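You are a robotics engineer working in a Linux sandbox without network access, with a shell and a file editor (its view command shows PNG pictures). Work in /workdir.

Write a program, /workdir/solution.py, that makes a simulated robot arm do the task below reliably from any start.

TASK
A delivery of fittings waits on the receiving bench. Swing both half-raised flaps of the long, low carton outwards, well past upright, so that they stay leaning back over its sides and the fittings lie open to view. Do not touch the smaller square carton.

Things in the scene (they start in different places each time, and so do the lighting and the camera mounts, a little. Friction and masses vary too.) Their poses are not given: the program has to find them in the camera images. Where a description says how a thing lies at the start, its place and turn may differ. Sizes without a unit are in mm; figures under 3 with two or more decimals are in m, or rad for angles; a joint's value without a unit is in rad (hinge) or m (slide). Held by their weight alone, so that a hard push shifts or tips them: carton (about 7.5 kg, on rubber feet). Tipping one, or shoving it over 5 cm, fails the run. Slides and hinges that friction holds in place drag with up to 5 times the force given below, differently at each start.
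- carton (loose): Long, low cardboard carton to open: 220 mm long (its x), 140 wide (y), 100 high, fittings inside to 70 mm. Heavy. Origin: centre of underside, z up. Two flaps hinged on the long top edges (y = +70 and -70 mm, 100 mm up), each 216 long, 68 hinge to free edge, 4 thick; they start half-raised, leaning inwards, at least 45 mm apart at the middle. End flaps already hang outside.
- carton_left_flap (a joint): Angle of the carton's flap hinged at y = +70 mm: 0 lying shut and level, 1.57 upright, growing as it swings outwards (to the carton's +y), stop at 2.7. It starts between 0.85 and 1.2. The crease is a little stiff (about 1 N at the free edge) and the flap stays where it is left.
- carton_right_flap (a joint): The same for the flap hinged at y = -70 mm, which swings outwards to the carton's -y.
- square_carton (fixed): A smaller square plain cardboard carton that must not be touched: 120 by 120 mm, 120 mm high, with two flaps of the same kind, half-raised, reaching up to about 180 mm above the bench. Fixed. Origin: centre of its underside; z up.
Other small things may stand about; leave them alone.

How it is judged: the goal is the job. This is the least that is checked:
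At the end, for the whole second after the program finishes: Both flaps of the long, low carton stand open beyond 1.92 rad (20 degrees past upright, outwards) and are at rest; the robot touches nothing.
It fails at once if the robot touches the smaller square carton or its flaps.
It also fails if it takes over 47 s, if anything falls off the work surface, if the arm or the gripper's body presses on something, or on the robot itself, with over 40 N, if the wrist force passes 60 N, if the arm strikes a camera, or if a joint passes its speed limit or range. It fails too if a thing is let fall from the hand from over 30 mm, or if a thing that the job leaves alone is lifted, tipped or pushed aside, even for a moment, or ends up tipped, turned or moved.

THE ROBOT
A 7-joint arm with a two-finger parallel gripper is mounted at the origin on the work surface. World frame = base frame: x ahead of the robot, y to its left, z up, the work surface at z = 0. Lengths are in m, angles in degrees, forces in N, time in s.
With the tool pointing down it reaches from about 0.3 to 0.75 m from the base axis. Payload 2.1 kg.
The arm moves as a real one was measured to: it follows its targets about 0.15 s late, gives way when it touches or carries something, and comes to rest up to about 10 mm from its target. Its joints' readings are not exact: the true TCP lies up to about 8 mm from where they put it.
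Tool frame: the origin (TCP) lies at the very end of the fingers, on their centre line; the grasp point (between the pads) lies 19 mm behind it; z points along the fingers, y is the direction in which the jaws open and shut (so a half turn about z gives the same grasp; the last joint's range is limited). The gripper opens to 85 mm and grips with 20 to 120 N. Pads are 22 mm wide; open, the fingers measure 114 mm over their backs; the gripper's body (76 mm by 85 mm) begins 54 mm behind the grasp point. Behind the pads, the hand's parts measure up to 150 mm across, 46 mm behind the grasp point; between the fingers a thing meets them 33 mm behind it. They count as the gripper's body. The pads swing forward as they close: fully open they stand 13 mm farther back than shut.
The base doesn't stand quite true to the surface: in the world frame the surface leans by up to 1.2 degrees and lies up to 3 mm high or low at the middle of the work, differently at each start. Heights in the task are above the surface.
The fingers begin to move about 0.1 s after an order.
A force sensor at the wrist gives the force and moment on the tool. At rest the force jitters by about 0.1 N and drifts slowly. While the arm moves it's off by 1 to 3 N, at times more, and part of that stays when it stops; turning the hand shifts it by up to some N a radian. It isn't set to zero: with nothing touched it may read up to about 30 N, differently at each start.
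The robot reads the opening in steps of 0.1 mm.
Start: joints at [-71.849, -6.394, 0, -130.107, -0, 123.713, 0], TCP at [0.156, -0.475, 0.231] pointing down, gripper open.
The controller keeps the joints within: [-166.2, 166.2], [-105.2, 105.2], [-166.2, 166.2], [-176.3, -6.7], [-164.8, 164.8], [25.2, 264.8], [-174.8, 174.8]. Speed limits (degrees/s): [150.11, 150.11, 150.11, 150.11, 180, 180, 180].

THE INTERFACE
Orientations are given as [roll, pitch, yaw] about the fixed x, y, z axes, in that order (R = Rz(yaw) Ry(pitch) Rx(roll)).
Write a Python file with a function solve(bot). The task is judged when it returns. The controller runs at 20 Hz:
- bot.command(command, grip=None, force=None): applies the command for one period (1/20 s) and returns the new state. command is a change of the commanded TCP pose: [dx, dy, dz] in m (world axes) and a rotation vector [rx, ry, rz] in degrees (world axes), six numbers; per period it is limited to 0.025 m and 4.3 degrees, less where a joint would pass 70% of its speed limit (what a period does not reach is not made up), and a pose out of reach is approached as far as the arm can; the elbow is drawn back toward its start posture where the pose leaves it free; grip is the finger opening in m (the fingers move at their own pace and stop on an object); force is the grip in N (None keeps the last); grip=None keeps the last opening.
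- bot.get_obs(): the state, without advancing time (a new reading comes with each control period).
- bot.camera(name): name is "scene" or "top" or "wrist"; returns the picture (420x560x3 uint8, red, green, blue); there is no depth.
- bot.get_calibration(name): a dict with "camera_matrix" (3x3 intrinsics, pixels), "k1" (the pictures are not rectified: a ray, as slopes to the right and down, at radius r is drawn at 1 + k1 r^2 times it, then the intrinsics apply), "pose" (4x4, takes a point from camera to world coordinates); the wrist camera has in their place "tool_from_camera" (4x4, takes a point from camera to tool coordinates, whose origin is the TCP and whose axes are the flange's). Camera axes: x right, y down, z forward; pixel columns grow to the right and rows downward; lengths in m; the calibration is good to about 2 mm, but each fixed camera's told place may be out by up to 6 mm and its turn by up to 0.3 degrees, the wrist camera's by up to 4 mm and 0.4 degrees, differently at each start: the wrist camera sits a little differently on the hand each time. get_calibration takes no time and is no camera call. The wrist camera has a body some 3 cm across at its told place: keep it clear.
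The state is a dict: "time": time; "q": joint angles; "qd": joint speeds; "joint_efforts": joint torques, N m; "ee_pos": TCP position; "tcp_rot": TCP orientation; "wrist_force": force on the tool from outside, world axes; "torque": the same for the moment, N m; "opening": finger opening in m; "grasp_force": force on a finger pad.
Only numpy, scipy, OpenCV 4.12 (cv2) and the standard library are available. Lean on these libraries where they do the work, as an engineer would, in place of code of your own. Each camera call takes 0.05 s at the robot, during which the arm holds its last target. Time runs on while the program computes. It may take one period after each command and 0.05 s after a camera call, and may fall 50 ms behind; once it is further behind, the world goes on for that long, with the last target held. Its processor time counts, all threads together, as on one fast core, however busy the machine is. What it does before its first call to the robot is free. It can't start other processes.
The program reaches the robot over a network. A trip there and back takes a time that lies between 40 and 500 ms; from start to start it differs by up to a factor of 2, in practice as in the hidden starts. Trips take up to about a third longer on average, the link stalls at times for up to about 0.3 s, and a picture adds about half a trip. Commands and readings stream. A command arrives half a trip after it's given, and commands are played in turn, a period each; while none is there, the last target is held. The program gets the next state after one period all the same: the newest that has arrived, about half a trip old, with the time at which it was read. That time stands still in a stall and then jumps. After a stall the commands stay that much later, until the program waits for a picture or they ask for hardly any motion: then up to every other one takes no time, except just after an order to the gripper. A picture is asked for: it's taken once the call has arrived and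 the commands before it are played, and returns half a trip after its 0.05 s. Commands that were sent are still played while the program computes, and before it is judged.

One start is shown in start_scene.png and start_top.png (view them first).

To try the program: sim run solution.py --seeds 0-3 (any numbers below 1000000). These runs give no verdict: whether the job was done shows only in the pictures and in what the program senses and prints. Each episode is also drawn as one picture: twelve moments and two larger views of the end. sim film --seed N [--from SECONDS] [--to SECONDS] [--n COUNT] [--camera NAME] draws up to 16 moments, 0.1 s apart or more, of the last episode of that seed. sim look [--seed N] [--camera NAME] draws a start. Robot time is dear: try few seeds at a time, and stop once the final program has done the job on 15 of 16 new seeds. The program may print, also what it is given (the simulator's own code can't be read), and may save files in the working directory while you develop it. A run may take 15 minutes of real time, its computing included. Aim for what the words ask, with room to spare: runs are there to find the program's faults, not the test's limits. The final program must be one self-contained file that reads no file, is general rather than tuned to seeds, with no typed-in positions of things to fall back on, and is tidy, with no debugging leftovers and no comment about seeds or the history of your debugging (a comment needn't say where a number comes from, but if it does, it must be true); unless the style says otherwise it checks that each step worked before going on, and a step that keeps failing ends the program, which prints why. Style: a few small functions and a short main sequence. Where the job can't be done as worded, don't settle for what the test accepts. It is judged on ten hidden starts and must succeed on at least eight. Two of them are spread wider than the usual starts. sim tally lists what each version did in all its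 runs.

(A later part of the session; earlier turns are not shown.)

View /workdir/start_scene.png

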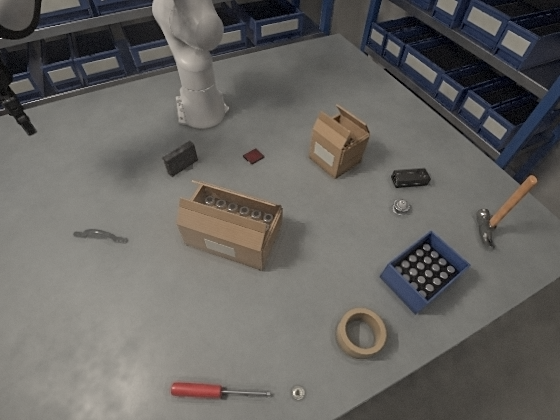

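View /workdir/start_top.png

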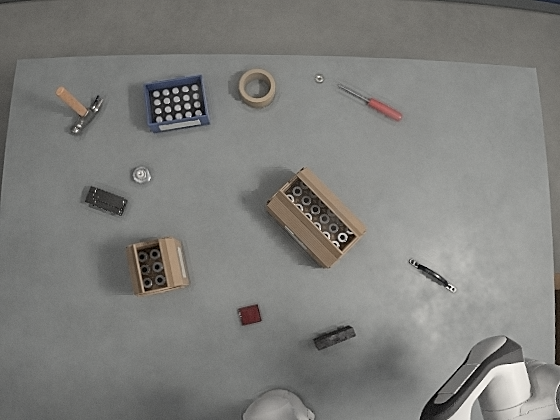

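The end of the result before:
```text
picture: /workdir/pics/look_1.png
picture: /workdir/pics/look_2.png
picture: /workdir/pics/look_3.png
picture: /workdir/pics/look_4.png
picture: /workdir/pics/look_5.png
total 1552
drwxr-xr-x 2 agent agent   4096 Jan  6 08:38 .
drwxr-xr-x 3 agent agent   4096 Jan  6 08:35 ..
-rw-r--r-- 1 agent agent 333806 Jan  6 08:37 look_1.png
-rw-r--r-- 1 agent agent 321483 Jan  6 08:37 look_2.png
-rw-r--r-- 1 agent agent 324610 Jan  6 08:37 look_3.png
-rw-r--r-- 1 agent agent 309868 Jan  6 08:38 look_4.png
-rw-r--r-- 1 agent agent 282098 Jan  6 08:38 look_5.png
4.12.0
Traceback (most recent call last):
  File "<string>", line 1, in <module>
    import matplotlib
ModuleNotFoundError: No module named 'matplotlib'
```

```bash
cd /workdir; mkdir -p data; cat > grab.py <<'E'
import numpy as np, cv2, pickle, time
def solve(bot):
    d={}
    for n in ("top","scene","wrist"):
        d[n]=bot.camera(n); d[n+"_cal"]=bot.get_calibration(n)
    d["obs"]=bot.get_obs()
    tag="%08x"%(int(d["top"].astype(np.int64).sum())&0xffffffff)
    pickle.dump(d,open(f"/workdir/data/{tag}.pkl","wb"))
    print(tag, d["obs"]["time"])
    np.set_printoptions(precision=3,suppress=True)
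    print(d["obs"],d["top_cal"],d["scene_cal"],d["wrist_cal"])
E
time sim run grab.py --seeds 0-1; ls data
```

View /workdir/pics/look_1.png

View /workdir/pics/look_5.png

```text
seed 0: ran (2.07 s)
  peaks (forces smoothed over 0.04 s; joint_speed as a share of its limit): {'wrist_N': 0.07, 'joint_speed': 0.0}
  printed:
    0565d98d 0.7
    {'time': 0.7, 'q': array([ -71.849,   -6.434,   -0.001, -130.159,   -0.   ,  123.709,
              0.001]), 'qd': array([-0.043, -0.045, -0.005,  0.017,  0.026,  0.044,  0.037]), 'joint_efforts': array([ -0.092, -26.446,  -0.192,  22.986,   0.644,   2.432,  -0.044]), 'ee_pos': array([ 0.156, -0.475,  0.231]), 'tcp_rot': array([180.   ,   0.017, -71.851]), 'wrist_force': array([  3.717,   7.305, -12.285]), 'torque': array([ 0.237, -0.007,  0.07 ]), 'grasp_force': 0.0, 'opening': 0.085386} {'camera_matrix': array([[510.266,   0.   , 276.542],
           [  0.   , 510.266, 208.542],
           [  0.   ,   0.   ,   1.   ]]), 'k1': -0.1932827547377705, 'pose': array([[-0.007, -0.99 ,  0.143,  0.362],
           [-1.   ,  0.009,  0.008,  0.005],
           [-0.01 , -0.143, -0.99 ,  1.362],
           [ 0.   ,  0.   ,  0.   ,  1.   ]])} {'camera_matrix': array([[324.028,   0.   , 276.274],
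           [  0.   , 324.028, 212.483],
           [  0.   ,   0.   ,   1.   ]]), 'k1': -0.047411223005226294, 'pose': array([[ 0.502,  0.708, -0.496,  0.952],
           [ 0.865, -0.403,  0.3  , -0.223],
           [ 0.012, -0.58 , -0.815,  0.771],
           [ 0.   ,  0.   ,  0.   ,  1.   ]])} {'camera_matrix': array([[358.779,   0.   , 276.021],
           [  0.   , 358.779, 204.769],
           [  0.   ,   0.   ,   1.   ]]), 'k1': -0.06232647600587392, 'tool_from_camera': array([[ 0.   ,  0.965,  0.26 , -0.065],
           [-1.   ,  0.   , -0.001, -0.011],
           [-0.001, -0.26 ,  0.965, -0.143],
           [ 0.   ,  0.   ,  0.   ,  1.   ]])}
seed 1: ran (1.93 s)
  peaks (forces smoothed over 0.04 s; joint_speed as a share of its limit): {'wrist_N': 0.04, 'joint_speed': 0.0}
  printed:
    05440cf2 0.5833
    {'time': 0.5833, 'q': array([ -71.851,   -6.436,    0.002, -130.16 ,    0.   ,  123.708,
              0.   ]), 'qd': array([-0.073, -0.023,  0.121,  0.028, -0.033,  0.006, -0.023]), 'joint_efforts': array([  0.44 , -26.588,   0.375,  22.952,   0.664,   2.446,  -0.033]), 'ee_pos': array([ 0.156, -0.475,  0.231]), 'tcp_rot': array([180.   ,   0.016, -71.849]), 'wrist_force': array([ 1.115, -6.891, -3.176]), 'torque': array([ 0.016, -0.002,  0.006]), 'grasp_force': 0.0, 'opening': 0.085386} {'camera_matrix': array([[510.266,   0.   , 276.542],
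           [  0.   , 510.266, 208.542],
           [  0.   ,   0.   ,   1.   ]]), 'k1': -0.1932827547377705, 'pose': array([[-0.02 , -0.991,  0.134,  0.367],
           [-1.   ,  0.02 ,  0.   ,  0.032],
           [-0.003, -0.134, -0.991,  1.384],
           [ 0.   ,  0.   ,  0.   ,  1.   ]])} {'camera_matrix': array([[324.028,   0.   , 276.274],
           [  0.   , 324.028, 212.483],
           [  0.   ,   0.   ,   1.   ]]), 'k1': -0.047411223005226294, 'pose': array([[ 0.542,  0.659, -0.521,  0.966],
           [ 0.84 , -0.428,  0.333, -0.235],
           [-0.003, -0.619, -0.786,  0.726],
           [ 0.   ,  0.   ,  0.   ,  1.   ]])} {'camera_matrix': array([[358.779,   0.   , 276.021],
           [  0.   , 358.779, 204.769],
           [  0.   ,   0.   ,   1.   ]]), 'k1': -0.06232647600587392, 'tool_from_camera': array([[ 0.   ,  0.965,  0.26 , -0.065],
           [-1.   ,  0.   , -0.001, -0.011],
           [-0.001, -0.26 ,  0.965, -0.143],
           [ 0.   ,  0.   ,  0.   ,  1.   ]])}
2 run
05440cf2.pkl
0565d98d.pkl

real	0m4.922s
user	0m0.027s
sys	0m0.008s
```

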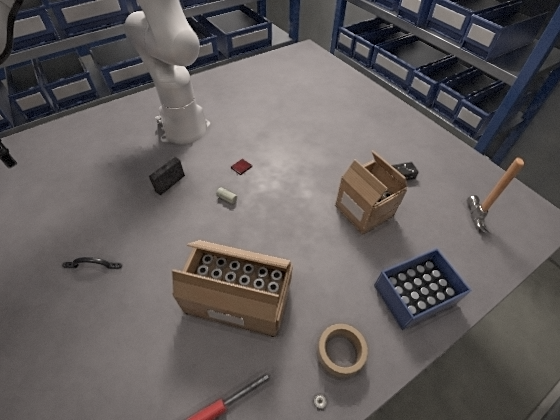

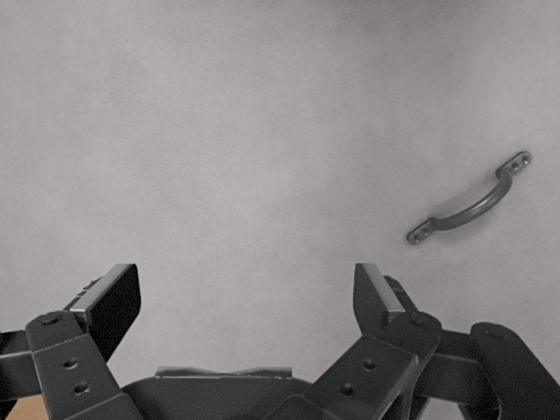

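```bash
cd /workdir; sed -i '/print(d\["obs"\],/d' grab.py; sim run grab.py --seeds 2-13 | grep -A1 -E "printed" | grep -v -E "printed|--"; cat > mont.py <<'E'
import pickle,glob,cv2,numpy as np,os
fs=sorted(glob.glob('data/*.pkl'),key=os.path.getmtime)
for n in('top','scene'):
    ims=[pickle.load(open(f,'rb'))[n][:,:,::-1] for f in fs][:12]
    cv2.imwrite(f'm_{n}.png',np.vstack([np.hstack(ims[i:i+3]) for i in range(0,12,3)]))
E
python3 mont.py
```

View /workdir/m_top.png

View /workdir/m_scene.png

```text
    04c7ade3 0.6083
    0530e8c8 0.55
    051a8dd5 0.65
    04b74325 0.7333
    04a21d52 0.825
    054d582f 0.5833
    048176e0 0.9167
    05215391 0.8667
    04825d1f 0.7
    057c65e5 0.6667
    05531edf 0.9083
    04d67a4e 0.8
```

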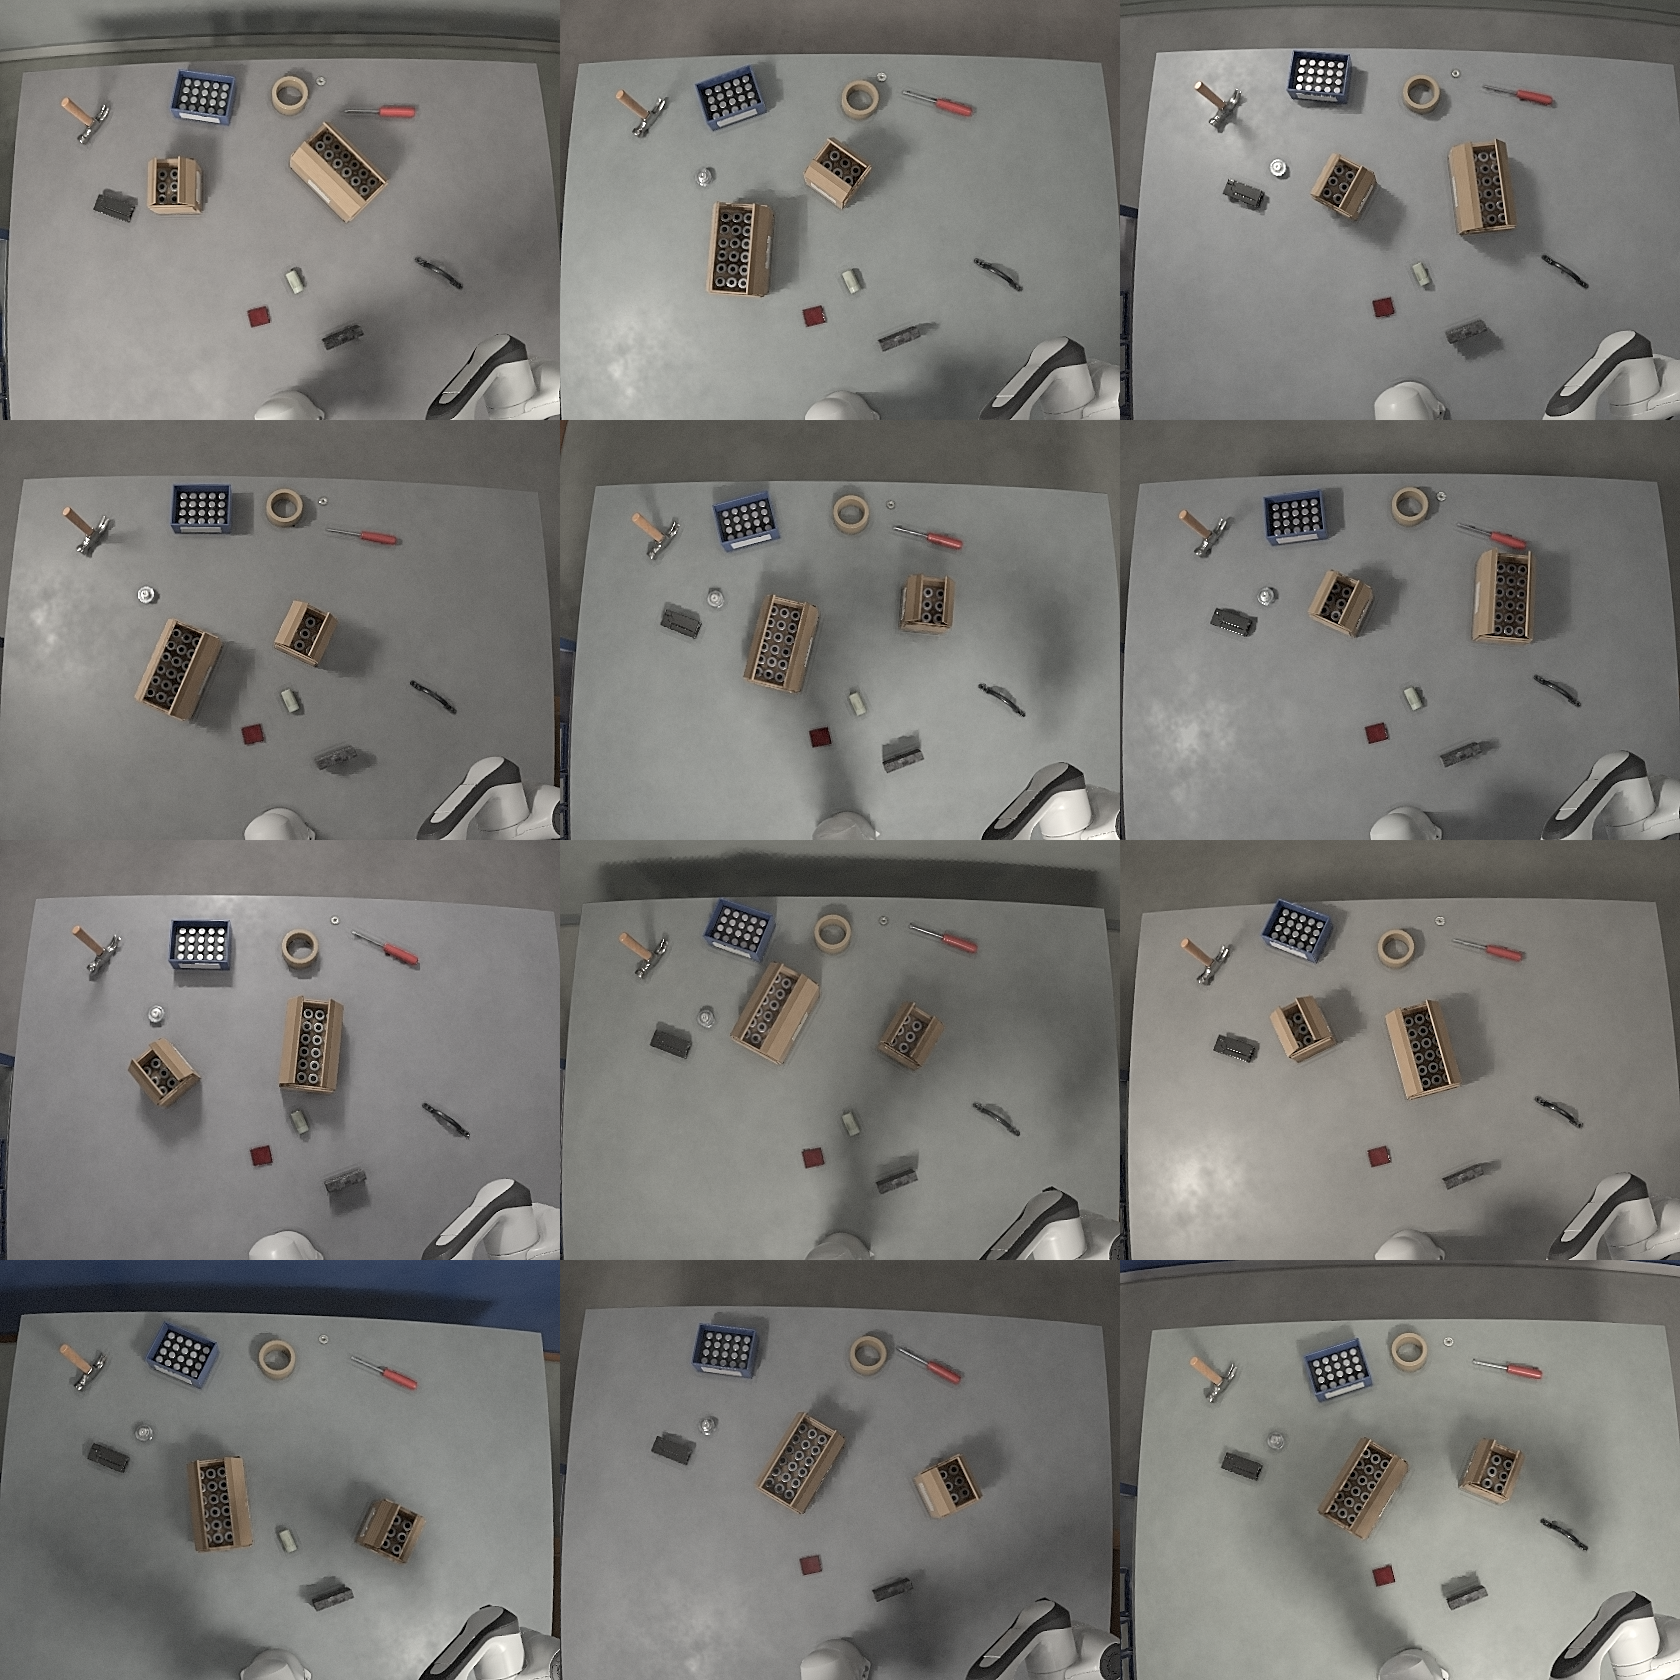

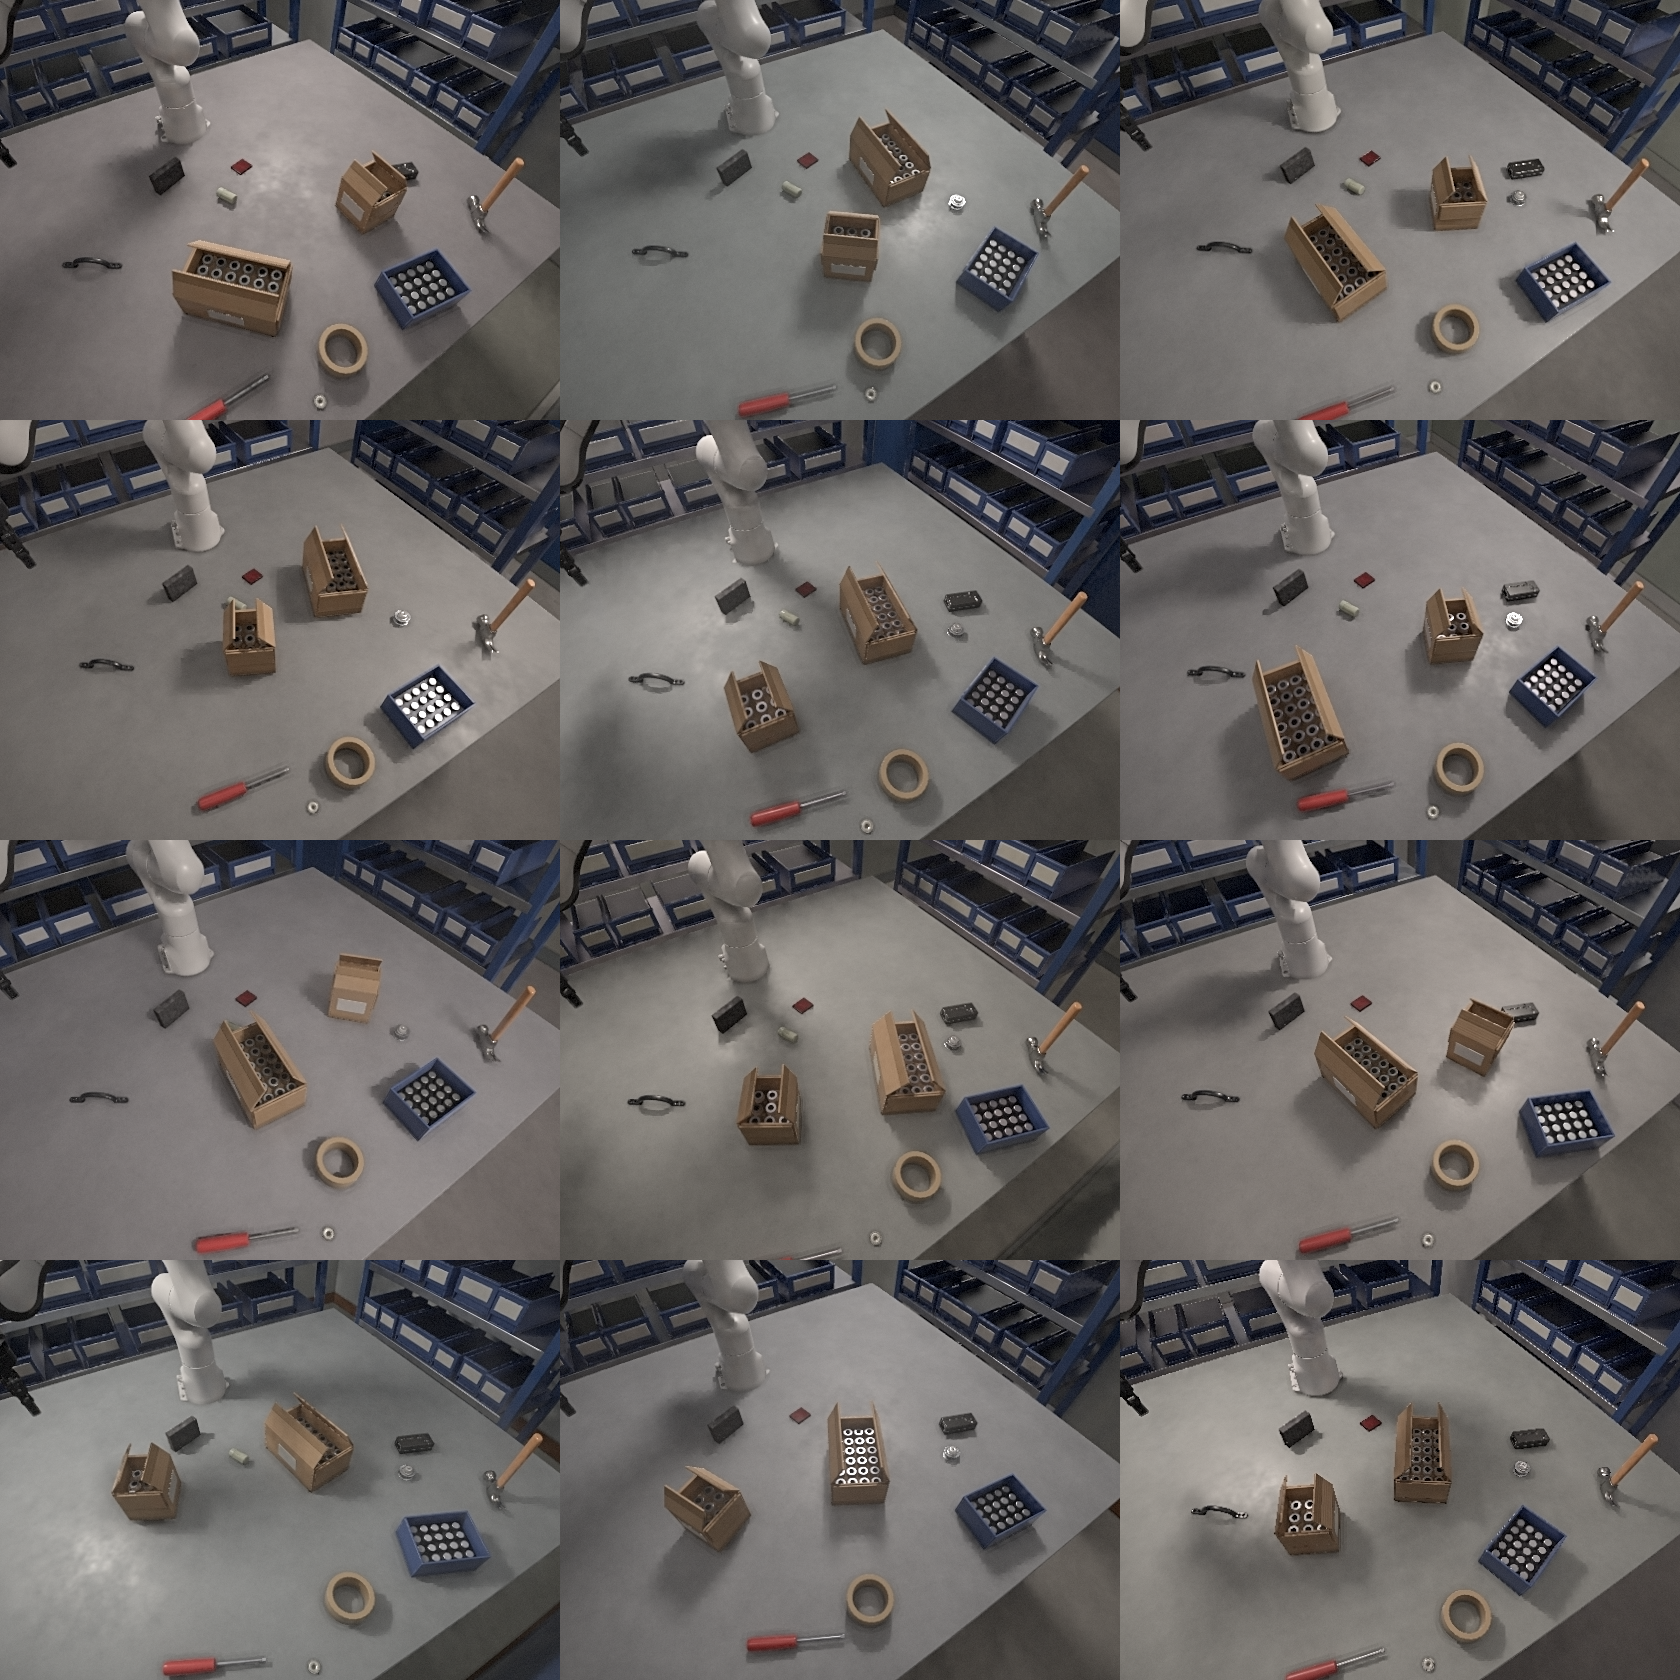

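```bash
cd /workdir; cat > z.py <<'E'
import pickle,glob,cv2,numpy as np,os
fs=sorted(glob.glob('data/*.pkl'),key=os.path.getmtime)
rows=[]
for i,(a,b) in zip((0,5,7),(((338,172),(232,290)),((385,175),(180,290)),((215,170),(345,222)))):
    d=pickle.load(open(fs[i],'rb'))
    r=[]
    for n,c in(('top',a),('scene',b)):
        im=d[n][c[1]-75:c[1]+75,c[0]-75:c[0]+75]
        f=im.astype(float)+4
        ch=(f[...,0]-f[...,2])/f.sum(2)
        r.append(cv2.resize(im[...,::-1],None,fx=3,fy=3,interpolation=cv2.INTER_CUBIC))
        r.append(cv2.resize(cv2.applyColorMap(np.clip(ch*1000,0,255).astype(np.uint8),cv2.COLORMAP_JET),None,fx=3,fy=3,interpolation=0))
    rows.append(np.hstack(r))
cv2.imwrite('z.png',np.vstack(rows))
E
python3 z.py
```

View /workdir/z.png

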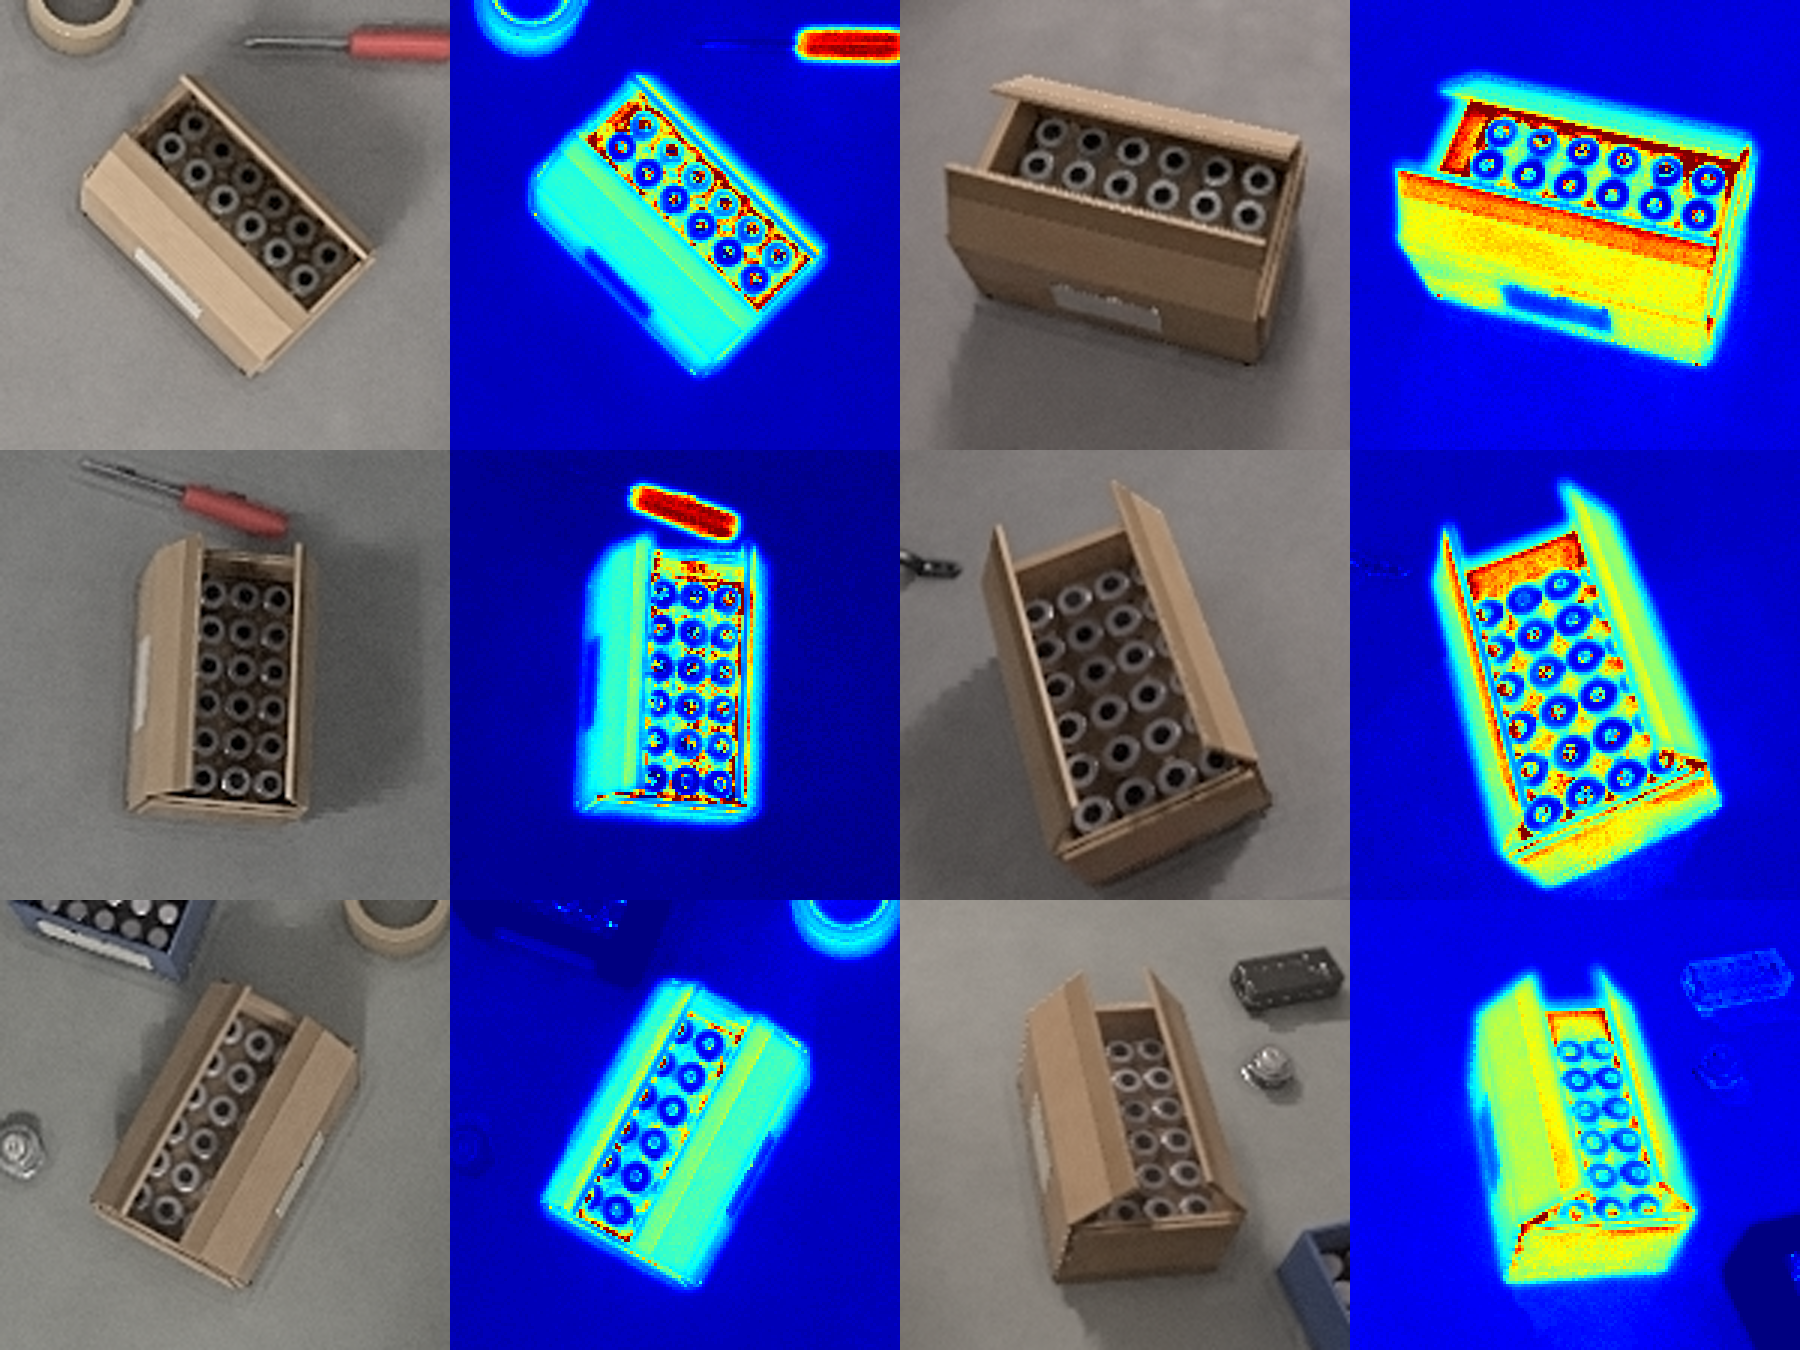

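```bash
cd /workdir; cat > core.py <<'E'
import cv2
import numpy as np
from scipy.optimize import least_squares
from scipy.spatial.transform import Rotation

cv2.setNumThreads(1)
LENGTH, WIDTH, HEIGHT = 0.220, 0.140, 0.100
PERIOD=0.05

def cardboard_mask(image):
    rgb = cv2.GaussianBlur(image.astype(np.float32), (3, 3), 0)
    warmth = (rgb[..., 0] - rgb[..., 2]) / (rgb.sum(axis=2) + 20)
    bench = np.median(warmth[(rgb.min(axis=2) > 60) & (warmth < 0.07)])
    mask = (warmth > bench + 0.045).astype(np.uint8)
    outlines, _ = cv2.findContours(mask, cv2.RETR_EXTERNAL, cv2.CHAIN_APPROX_NONE)
    return cv2.drawContours(mask, outlines, -1, 1, cv2.FILLED)

def project(points, cal):
    inv=np.linalg.inv(cal["pose"])
    p=points@inv[:3,:3].T+inv[:3,3]
    s=p[:,:2]/p[:,2:]
    s=s*(1+cal["k1"]*(s**2).sum(1,keepdims=True))
    K=np.asarray(cal["camera_matrix"])
    return s@K[:2,:2].T+K[:2,2]

def coarse(image, cal):
    cell=0.005
    xs, ys = np.arange(0.15, 0.95, cell), np.arange(-0.6, 0.6, cell)
    gx, gy = np.meshgrid(xs, ys)
    px = project(np.c_[gx.ravel(), gy.ravel(), np.full(gx.size, HEIGHT)], cal).astype(np.float32)
    plan = cv2.remap(cardboard_mask(image).astype(np.float32), px.reshape(*gx.shape, 2), None, cv2.INTER_LINEAR)
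    u, v = np.meshgrid(*[np.arange(-35, 36) * cell] * 2)
    best=(-1,)
    for yaw in np.radians(np.arange(-90, 90, 3)):
        out = np.maximum(abs(u*np.cos(yaw)+v*np.sin(yaw))-LENGTH/2, abs(v*np.cos(yaw)-u*np.sin(yaw))-WIDTH/2)
        inside, rim = out < 0, (out > 0.005) & (out < 0.035)
        _, score, _, (i, j) = cv2.minMaxLoc(cv2.filter2D(plan, -1, inside/inside.sum() - 0.5*rim/rim.sum()))
        best=max(best,(score,xs[i],ys[j],yaw))
    return best
E
cat > t1.py <<'E'
from core import *
import pickle,glob,os,time
for f in sorted(glob.glob('data/*.pkl'),key=os.path.getmtime):
    d=pickle.load(open(f,'rb'));t=time.time();b=coarse(d['top'],d['top_cal']);print(np.round(b[:3],3),np.degrees(b[3]).round(),round(time.time()-t,2))
E
python3 t1.py
cat core.py > hover.py; cat >> hover.py <<'E'
import pickle
def solve(bot):
    d={"top":bot.camera("top"),"top_cal":bot.get_calibration("top"),"wrist_cal":bot.get_calibration("wrist"),"views":[]}
    s,x,y,yaw=coarse(d["top"],d["top_cal"]); d["coarse"]=(x,y,yaw)
    az=np.arctan2(y,x); ty=az+(yaw+np.pi/2-az+np.pi/2)%np.pi-np.pi/2
    R=Rotation.from_euler("xyz",[np.pi,0,ty])
    o=bot.get_obs(); cp=o["ee_pos"].copy(); cR=Rotation.from_euler("xyz",o["tcp_rot"],degrees=True)
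    np.set_printoptions(precision=1,suppress=True)
    def go(p,T):
        nonlocal cp,cR
        n=int(T/0.05); s=np.diff((1-np.cos(np.linspace(0,np.pi,n+1)))/2)
        rv=(R*cR.inv()).as_rotvec(degrees=True)
        for k in s: bot.command(np.r_[(p-cp)*k,rv*k],grip=0.0)
        cp=p;cR=R
        for i in range(20):
            o=bot.command(np.zeros(6))
            if i%4==3: print(round(o["time"],2),(o["ee_pos"]-p)*1000,(Rotation.from_euler("xyz",o["tcp_rot"],degrees=True)*R.inv()).as_rotvec(degrees=True),o["wrist_force"],np.abs(o["qd"]).max().round(2))
        im=bot.camera("wrist"); d["views"].append((im,bot.get_obs()))
        print()
    c=np.array([x,y,0]); ex=R.apply([1,0,0])
    go(c+[0,0,0.30]+ex*0.04,3.5)
    go(c+[0,0,0.21],1.2)
    go(c+[0,0,0.21]+ex*0.09,1.5)
    pickle.dump(d,open("/workdir/data/h_%d.pk"%(x*1000),"wb"))
E
sim run hover.py --seeds 1-2
```

```text
[ 0.969  0.64  -0.13 ] 45.0 0.14
[0.97  0.445 0.26 ] -3.0 0.14
[ 0.964  0.585 -0.18 ] 9.0 0.14
[0.969 0.44  0.265] -21.0 0.14
[0.974 0.505 0.18 ] -12.0 0.15
[ 0.934  0.605 -0.26 ] -6.0 0.15
[ 0.973  0.55  -0.05 ] -6.0 0.14
[0.968 0.645 0.17 ] -27.0 0.13
[ 0.981  0.55  -0.04 ] 15.0 0.14
[0.987 0.45  0.155] 9.0 0.14
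[0.986 0.54  0.105] -30.0 0.15
[0.988 0.49  0.125] -30.0 0.14
[ 0.979  0.485 -0.095] -6.0 0.14
[ 0.989  0.5   -0.03 ] -24.0 0.15
seed 1: ran (11.43 s, 0.13 s of it while the program computed)
  peaks (forces smoothed over 0.04 s; joint_speed as a share of its limit): {'wrist_N': 0.73, 'joint_speed': 0.22}
  printed:
    3.99 [-1.5  2.9 -1.6] [ 0.7 -1.2  0.7] [ 1.4 -6.1 -3.2] 7.49
    4.19 [-0.6  0.8 -1.4] [ 0.3 -1.   0.5] [ 1.4 -6.4 -3.2] 5.73
    4.39 [-0.7 -0.6 -1.2] [-0.1 -0.9  0.4] [ 1.4 -6.2 -3. ] 5.19
    4.59 [-0.6 -1.7 -1.5] [-0.5 -0.8  0.4] [ 1.6 -6.3 -3.1] 4.85
    4.79 [-0.6 -2.9 -1.6] [-0.9 -0.7  0.3] [ 1.4 -6.2 -3. ] 4.35
    
    6.36 [ 1.1 -2.3 -4.1] [-0.2  1.8  1.2] [ 1.5 -6.  -3.7] 6.62
    6.56 [-0.  -2.7 -3.1] [-0.3  1.5  1.1] [ 1.7 -6.2 -3. ] 2.39
    6.76 [-0.3 -2.7 -2.6] [-0.3  1.5  0.9] [ 1.8 -6.2 -3.1] 2.23
    6.96 [-0.3 -2.7 -3. ] [-0.3  1.5  0.9] [ 1.7 -6.1 -3.2] 1.94
    7.16 [-0.3 -2.7 -3.1] [-0.3  1.5  0.8] [ 1.8 -6.2 -3.3] 1.86
    
    9.07 [-3.1 -1.7 -0.8] [-1.5 -0.6 -0.5] [ 1.6 -6.6 -3.2] 8.16
    9.28 [-1.6 -2.  -0.7] [-1.4 -0.5 -0.5] [ 1.5 -6.2 -3.1] 1.26
    9.47 [-1.6 -1.8 -0.2] [-1.3 -0.5 -0.5] [ 1.5 -6.3 -3.1] 0.2
    9.68 [-1.7 -1.8 -0.2] [-1.3 -0.5 -0.5] [ 1.6 -6.2 -3.1] 0.16
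    9.87 [-1.7 -1.8 -0.2] [-1.3 -0.5 -0.5] [ 1.5 -6.3 -3.1] 0.22
seed 2: ran (11.49 s, 0.13 s of it while the program computed)
  peaks (forces smoothed over 0.04 s; joint_speed as a share of its limit): {'wrist_N': 0.69, 'joint_speed': 0.32}
  printed:
    3.99 [-1.4  1.1 -1.9] [ 1.2 -0.8 -1.7] [ -0.6  -1.3 -10.6] 9.39
    4.19 [ 0.   1.5 -1.7] [ 1.2 -0.6 -1.1] [ -1.   -2.  -10.4] 8.44
    4.39 [-0.3  1.5 -1.3] [ 1.2 -0.6 -1. ] [ -1.1  -2.1 -10.4] 8.0
    4.59 [-0.4  1.5 -1.1] [ 1.2 -0.6 -1. ] [ -0.9  -2.  -10.4] 7.41
    4.79 [-0.5  1.4 -0.9] [ 1.2 -0.6 -0.9] [ -0.8  -1.9 -10.4] 6.84
    
    6.38 [-4.4 -0.9  0.6] [-0.1  1.6 -1.1] [ -1.1  -1.9 -11. ] 5.22
    6.58 [-4.1 -0.5 -0.2] [ 0.1  1.4 -1. ] [ -0.9  -2.1 -10.6] 3.57
    6.78 [-4.  -0.3 -0.1] [ 0.1  1.4 -1. ] [ -1.   -1.9 -10.5] 3.34
    6.97 [-3.9 -0.4 -0. ] [ 0.1  1.4 -1. ] [ -1.   -2.  -10.4] 2.97
    7.17 [-3.9 -0.4  0. ] [ 0.1  1.4 -1. ] [ -0.9  -1.9 -10.5] 2.79
    
    9.1 [-2.4  1.  -0.6] [ 1.7 -0.3  0.6] [ -1.   -1.9 -10.5] 4.16
    9.3 [-1.4  1.3 -0.6] [ 1.6 -0.3  0.6] [ -1.   -2.2 -10.6] 2.29
    9.5 [-1.2  1.  -0.5] [ 1.5 -0.3  0.6] [ -1.   -2.1 -10.6] 1.97
    9.7 [-1.2  1.  -0.5] [ 1.4 -0.3  0.6] [ -1.   -2.1 -10.4] 1.85
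    9.9 [-1.1  0.8 -0.6] [ 1.4 -0.3  0.6] [ -1.1  -2.1 -10.5] 1.79
seed 1 drawn, picture: /workdir/pics/film_16_1.png
seed 2 drawn, picture: /workdir/pics/film_16_2.png
2 run
```

```bash
cd /workdir; cat > z.py <<'E'
from core import *
import pickle,glob
rows=[]
for f in sorted(glob.glob('data/h_*.pk')):
    d=pickle.load(open(f,'rb'));r=[]
    for im,o in d['views']:
        c,_=cv2.findContours(cardboard_mask(im),0,1); im=im[...,::-1].copy(); cv2.drawContours(im,c,-1,(0,255,0),1); r.append(im)
    rows.append(np.hstack(r))
cv2.imwrite('z.png',np.vstack(rows))
E
python3 z.py
```

View /workdir/z.png

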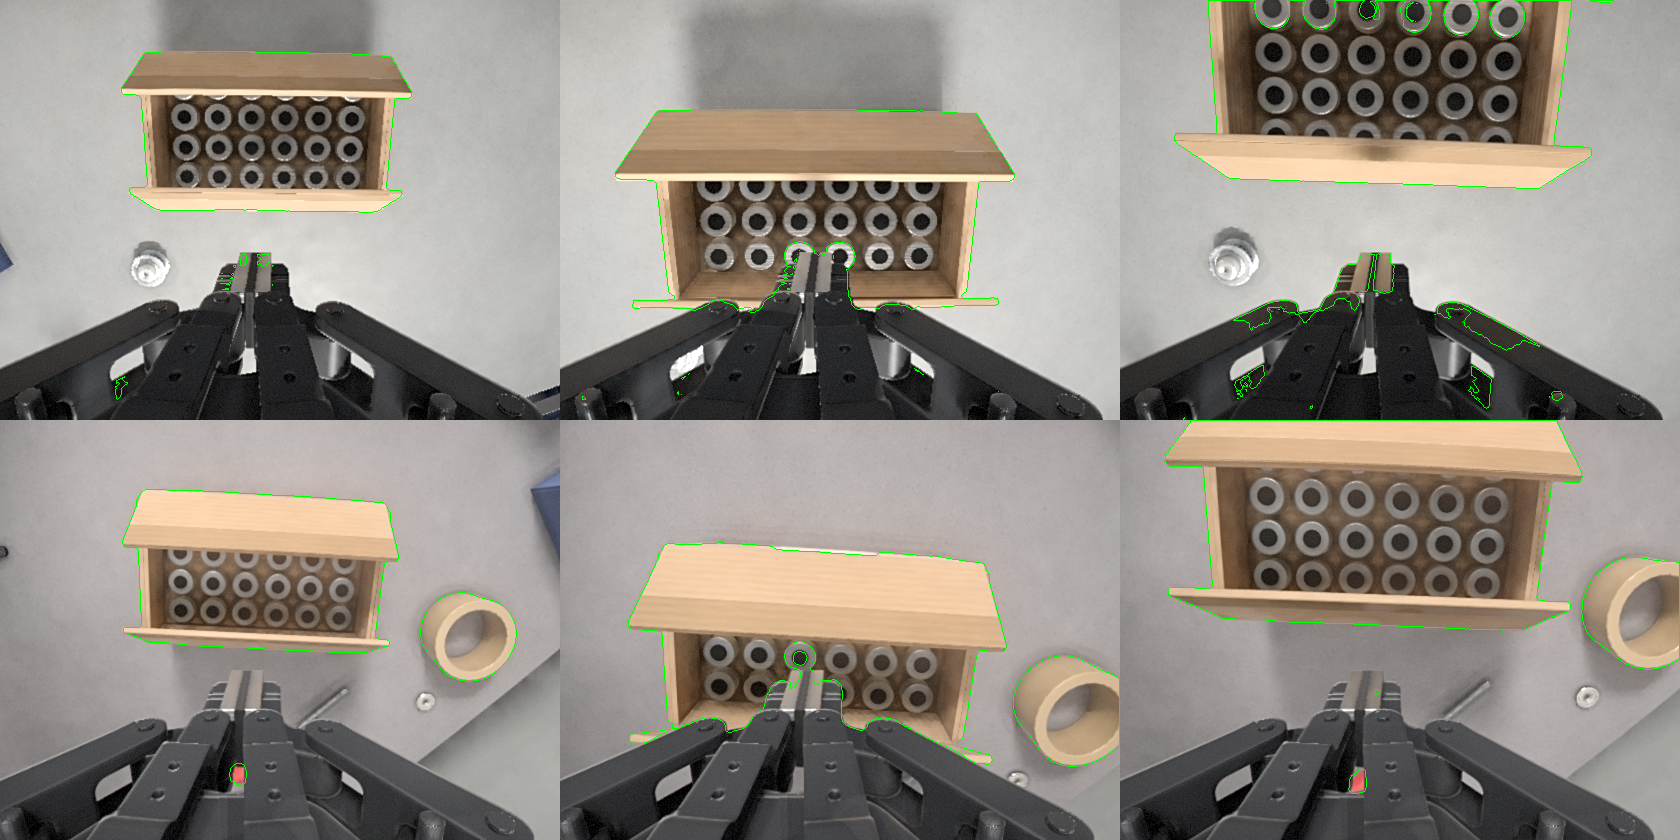

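```bash
cd /workdir; cat > solution.py <<'E'
"""Open both flaps of the long carton.

The top camera finds the carton; the wrist camera then measures its pose and flap angles.
The shut fingers go down between the flaps and push each one outwards, and a second look
checks the result. Lengths are in m and angles in rad.
"""
from collections import namedtuple
from itertools import product

import cv2
import numpy as np
from scipy.optimize import least_squares
from scipy.spatial.transform import Rotation

cv2.setNumThreads(1)

LENGTH, WIDTH, HEIGHT = 0.220, 0.140, 0.100
FLAP_LENGTH, FLAP_REACH, THICKNESS = 0.216, 0.068, 0.004
SIDES = {"left": 1, "right": -1}    # sign of each hinge's y in the carton's frame

UPRIGHT = np.pi / 2
PUSH_ANGLE = 2.38                   # aim: about 45 degrees past upright, short of the stop
OPEN_ANGLE = 2.10                   # a flap seen below this is pushed again
FINGER_HALF_WIDTH = 0.011
OVERLAP = 0.031                     # how far the fingertips reach below a flap's free edge
VIEW_POINT = (0.0, 0.02, 0.34)      # TCP places in the carton's frame
CLEAR_HEIGHT = 0.20                 # above the flaps of both cartons

PERIOD = 0.05
FAST, SLOW, TURN_RATE = 0.22, 0.06, 0.7     # mean speeds, m/s and rad/s
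FORCE_LIMIT = 22.0                  # N
ATTEMPTS = 2

Carton = namedtuple("Carton", "x y z yaw left right")


class Failure(Exception):
    """A step did not work; the message says why."""


# ---- Geometry ----

def to_world(carton, points):
    return Rotation.from_euler("z", carton.yaw).apply(points) + carton[:3]


def free_edge(angle):
    """Distance of a flap's free edge from the carton's middle plane, and its height."""
    return WIDTH / 2 - FLAP_REACH * np.cos(angle), HEIGHT + FLAP_REACH * np.sin(angle)


def carton_corners(carton):
    """World corners of the carton's three convex parts: the body and the two flaps."""
    half = LENGTH / 2 + THICKNESS       # the end flaps hang outside the walls
    parts = [list(product((-half, half), (-WIDTH / 2, WIDTH / 2), (0, HEIGHT)))]
    for name, sign in SIDES.items():
        angle = getattr(carton, name)
        parts.append([(x, sign * (y + t * np.sin(angle)), z + t * np.cos(angle))
                      for x in (-FLAP_LENGTH / 2, FLAP_LENGTH / 2)
                      for y, z in ((WIDTH / 2, HEIGHT), free_edge(angle))
                      for t in (-THICKNESS / 2, THICKNESS / 2)])
    return to_world(carton, np.concatenate(parts))


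def tool_rotation(state):
    return Rotation.from_euler("xyz", state["tcp_rot"], degrees=True)


# ---- Vision ----

def project(points, cal):
    """Pixels at which a camera draws the given world points."""
    pose, matrix = np.asarray(cal["pose"]), np.asarray(cal["camera_matrix"])
    local = (points - pose[:3, 3]) @ pose[:3, :3]
    slopes = local[:, :2] / local[:, 2:]
    slopes *= 1 + cal["k1"] * (slopes ** 2).sum(axis=1, keepdims=True)
    return slopes @ matrix[:2, :2].T + matrix[:2, 2]


def cardboard_outlines(image):
    """Outer contours of everything that is warmer in colour than the grey bench."""
    rgb = cv2.GaussianBlur(image.astype(np.float32), (3, 3), 0)
    warmth = (rgb[..., 0] - rgb[..., 2]) / (rgb.sum(axis=2) + 20)
    bench = np.median(warmth[(rgb.min(axis=2) > 60) & (warmth < 0.07)])
    mask = (warmth > bench + 0.045).astype(np.uint8)
    return cv2.findContours(mask, cv2.RETR_EXTERNAL, cv2.CHAIN_APPROX_NONE)[0]


def find_carton(bot):
    """Rough pose of the long carton: where its footprint best matches the top picture."""
    image, cell = bot.camera("top"), 0.005
    mask = np.zeros(image.shape[:2], np.float32)
    cv2.drawContours(mask, cardboard_outlines(image), -1, 1, cv2.FILLED)
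    grid = np.stack(np.meshgrid(np.arange(0.1, 0.95, cell), np.arange(-0.65, 0.65, cell), HEIGHT), -1)
    pixels = project(grid.reshape(-1, 3), bot.get_calibration("top")).astype(np.float32)
    plan = cv2.remap(mask, pixels.reshape(*grid.shape[:2], 2), None, cv2.INTER_LINEAR)

    u, v = np.meshgrid(np.arange(-35, 36) * cell, np.arange(-35, 36) * cell)
    matches = []
    for yaw in np.radians(np.arange(-90, 90, 3)):
        beyond = np.maximum(abs(u * np.cos(yaw) + v * np.sin(yaw)) - LENGTH / 2,
                            abs(v * np.cos(yaw) - u * np.sin(yaw)) - WIDTH / 2)
        inside, rim = beyond < 0, (beyond > cell) & (beyond < 7 * cell)
        template = inside / inside.sum() - 0.5 * rim / rim.sum()
        _, score, _, (column, row) = cv2.minMaxLoc(cv2.filter2D(plan, -1, template))
        matches.append((score, *grid[row, column, 0, :2], yaw))
    score, x, y, yaw = max(matches)
    if score < 0.8:
        raise Failure(f"no long carton in the top picture (best match {score:.2f})")
    return Carton(x, y, 0.0, yaw, 1.0, 1.0)


def outline_errors(params, points, cal):
    """Signed pixel distances of rectified outline points from the model's silhouette."""
    distances = []
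    for part in project(carton_corners(Carton(*params)), cal).reshape(3, -1, 2):
        hull = part[cv2.convexHull(part.astype(np.float32), returnPoints=False).ravel()]
        edges = np.roll(hull, -1, axis=0) - hull
        normals = edges[:, ::-1] * (1, -1) / np.linalg.norm(edges, axis=1, keepdims=True)
        distances.append((points @ normals.T - (hull * normals).sum(axis=1)).max(axis=1))
    return np.min(distances, axis=0)


def fit_carton(image, cal, guess):
    """The carton that best explains a picture, and the share of the outline it explains."""
    centre = tuple(project(to_world(guess, [(0, 0, HEIGHT)]), cal)[0])
    outlines = [c for c in cardboard_outlines(image) if cv2.contourArea(c) > 5000]
    if not outlines:
        return guess, 0.0
    points = max(outlines, key=lambda c: cv2.pointPolygonTest(c, centre, True))[::3, 0]
    points = points[((points > 1) & (points < np.array(image.shape[1::-1]) - 2)).all(axis=1)]
    matrix = np.asarray(cal["camera_matrix"])
    points = cv2.undistortPoints(points[:, None].astype(float), matrix,
                                 np.array([cal["k1"], 0, 0, 0]), P=matrix)[:, 0]
    fits = []
    for angles in product((1.0, PUSH_ANGLE), repeat=2):
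        params = (*guess[:4], *angles)
        for tolerance in (8.0, 1.5):
            fit = least_squares(outline_errors, params, args=(points, {**cal, "k1": 0.0}),
                                loss="cauchy", f_scale=tolerance, ftol=1e-4, max_nfev=25,
                                x_scale=(0.01, 0.01, 0.01, 0.05, 0.2, 0.2))
            params = fit.x
        fits.append(fit)
    best = min(fits, key=lambda fit: fit.cost)
    return Carton(*best.x), np.mean(abs(best.fun) < 2.5)


def measure_carton(bot, guess):
    """Look down on the carton with the wrist camera; return its pose and flap angles."""
    for shift in (0.0, 0.03):
        move(bot, guess, FAST, [np.add(VIEW_POINT, (shift, 0, shift))])
        image, state, cal = bot.camera("wrist"), bot.get_obs(), bot.get_calibration("wrist")
        tool = np.eye(4)
        tool[:3, :3], tool[:3, 3] = tool_rotation(state).as_matrix(), state["ee_pos"]
        carton, explained = fit_carton(image, {**cal, "pose": tool @ cal["tool_from_camera"]}, guess)
        if explained > 0.6 and abs(carton.z) < 0.03:
            return carton
    raise Failure(f"the wrist picture does not match the carton ({explained:.0%} of the outline)")


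# ---- Motion ----

def settle(bot):
    """Let the arm come to rest; a picture returns only after all commands were played."""
    for _ in range(7):
        bot.command(np.zeros(6))
    bot.camera("wrist")
    return bot.get_obs()


def move(bot, carton, speed, *legs):
    """Take the shut hand along legs (lists of points in the carton's frame), easing in and out.

    The hand points down with its jaws along the carton, so that its narrow side faces the flaps.
    Returns how far from the last point the TCP came to rest.
    """
    state = bot.get_obs()
    here, rest_force = state["ee_pos"], state["wrist_force"]
    turn = (Rotation.from_euler("xyz", (np.pi, 0, carton.yaw + np.pi / 2))
            * tool_rotation(state).inv()).as_rotvec()
    for leg in legs:
        path = np.vstack([here, to_world(carton, leg)])
        along = np.r_[0, np.cumsum(np.linalg.norm(np.diff(path, axis=0), axis=1))]
        duration = max(along[-1] / speed, np.linalg.norm(turn) / TURN_RATE, 0.3)
        progress = (1 - np.cos(np.linspace(0, np.pi, int(duration / PERIOD) + 1))) / 2
        track = np.column_stack([np.interp(progress * along[-1], along, axis) for axis in path.T])
        for step, share in zip(np.diff(track, axis=0), np.diff(progress)):
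            state = bot.command(np.r_[step, np.degrees(turn) * share], grip=0.0)
            force = np.linalg.norm(state["wrist_force"] - rest_force)
            if force > FORCE_LIMIT:
                raise Failure(f"the hand met {force:.0f} N of resistance")
        here, turn = path[-1], np.zeros(3)
    return np.linalg.norm(settle(bot)["ee_pos"] - here)
E
cat > t2.py <<'E'
from solution import *
import pickle,glob,time
rows=[]
for f in sorted(glob.glob('data/h_*.pk')):
    d=pickle.load(open(f,'rb'));r=[]
    for im,o in d['views']:
        T=np.eye(4);T[:3,:3]=tool_rotation(o).as_matrix();T[:3,3]=o['ee_pos']
        cal={**d['wrist_cal'],'pose':T@d['wrist_cal']['tool_from_camera']}
        x,y,yaw=d['coarse'];t=time.time()
        c,e=fit_carton(im,cal,Carton(x,y,0,yaw,1,1));print(np.round(c,4),round(e,2),round(time.time()-t,2))
        im=cv2.resize(im[...,::-1],None,fx=1,fy=1)
        for p in project(carton_corners(c),cal).reshape(3,-1,2): cv2.polylines(im,[cv2.convexHull((p*16).astype(np.int32))],True,(255,0,0),1,cv2.LINE_AA,4)
        r.append(im)
    rows.append(np.hstack(r))
cv2.imwrite('z.png',np.vstack(rows))
E
python3 t2.py
```

View /workdir/z.png

```text
[ 0.4379  0.2702  0.008  -0.3953  1.073   1.0488] 1.0 0.15
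[ 0.438   0.2705  0.007  -0.3901  1.0838  1.054 ] 0.79 0.15
[ 0.4502  0.3057  0.0079 -0.3841  0.48    1.3994] 0.28 0.16
[ 0.6509 -0.1507  0.0068  0.734   0.8565  1.106 ] 0.99 0.17
[ 0.6513 -0.15    0.0057  0.7387  0.8866  1.0947] 0.56 0.2
[ 0.651  -0.1492  0.0052  0.7373  0.8658  1.1039] 1.0 0.14
```

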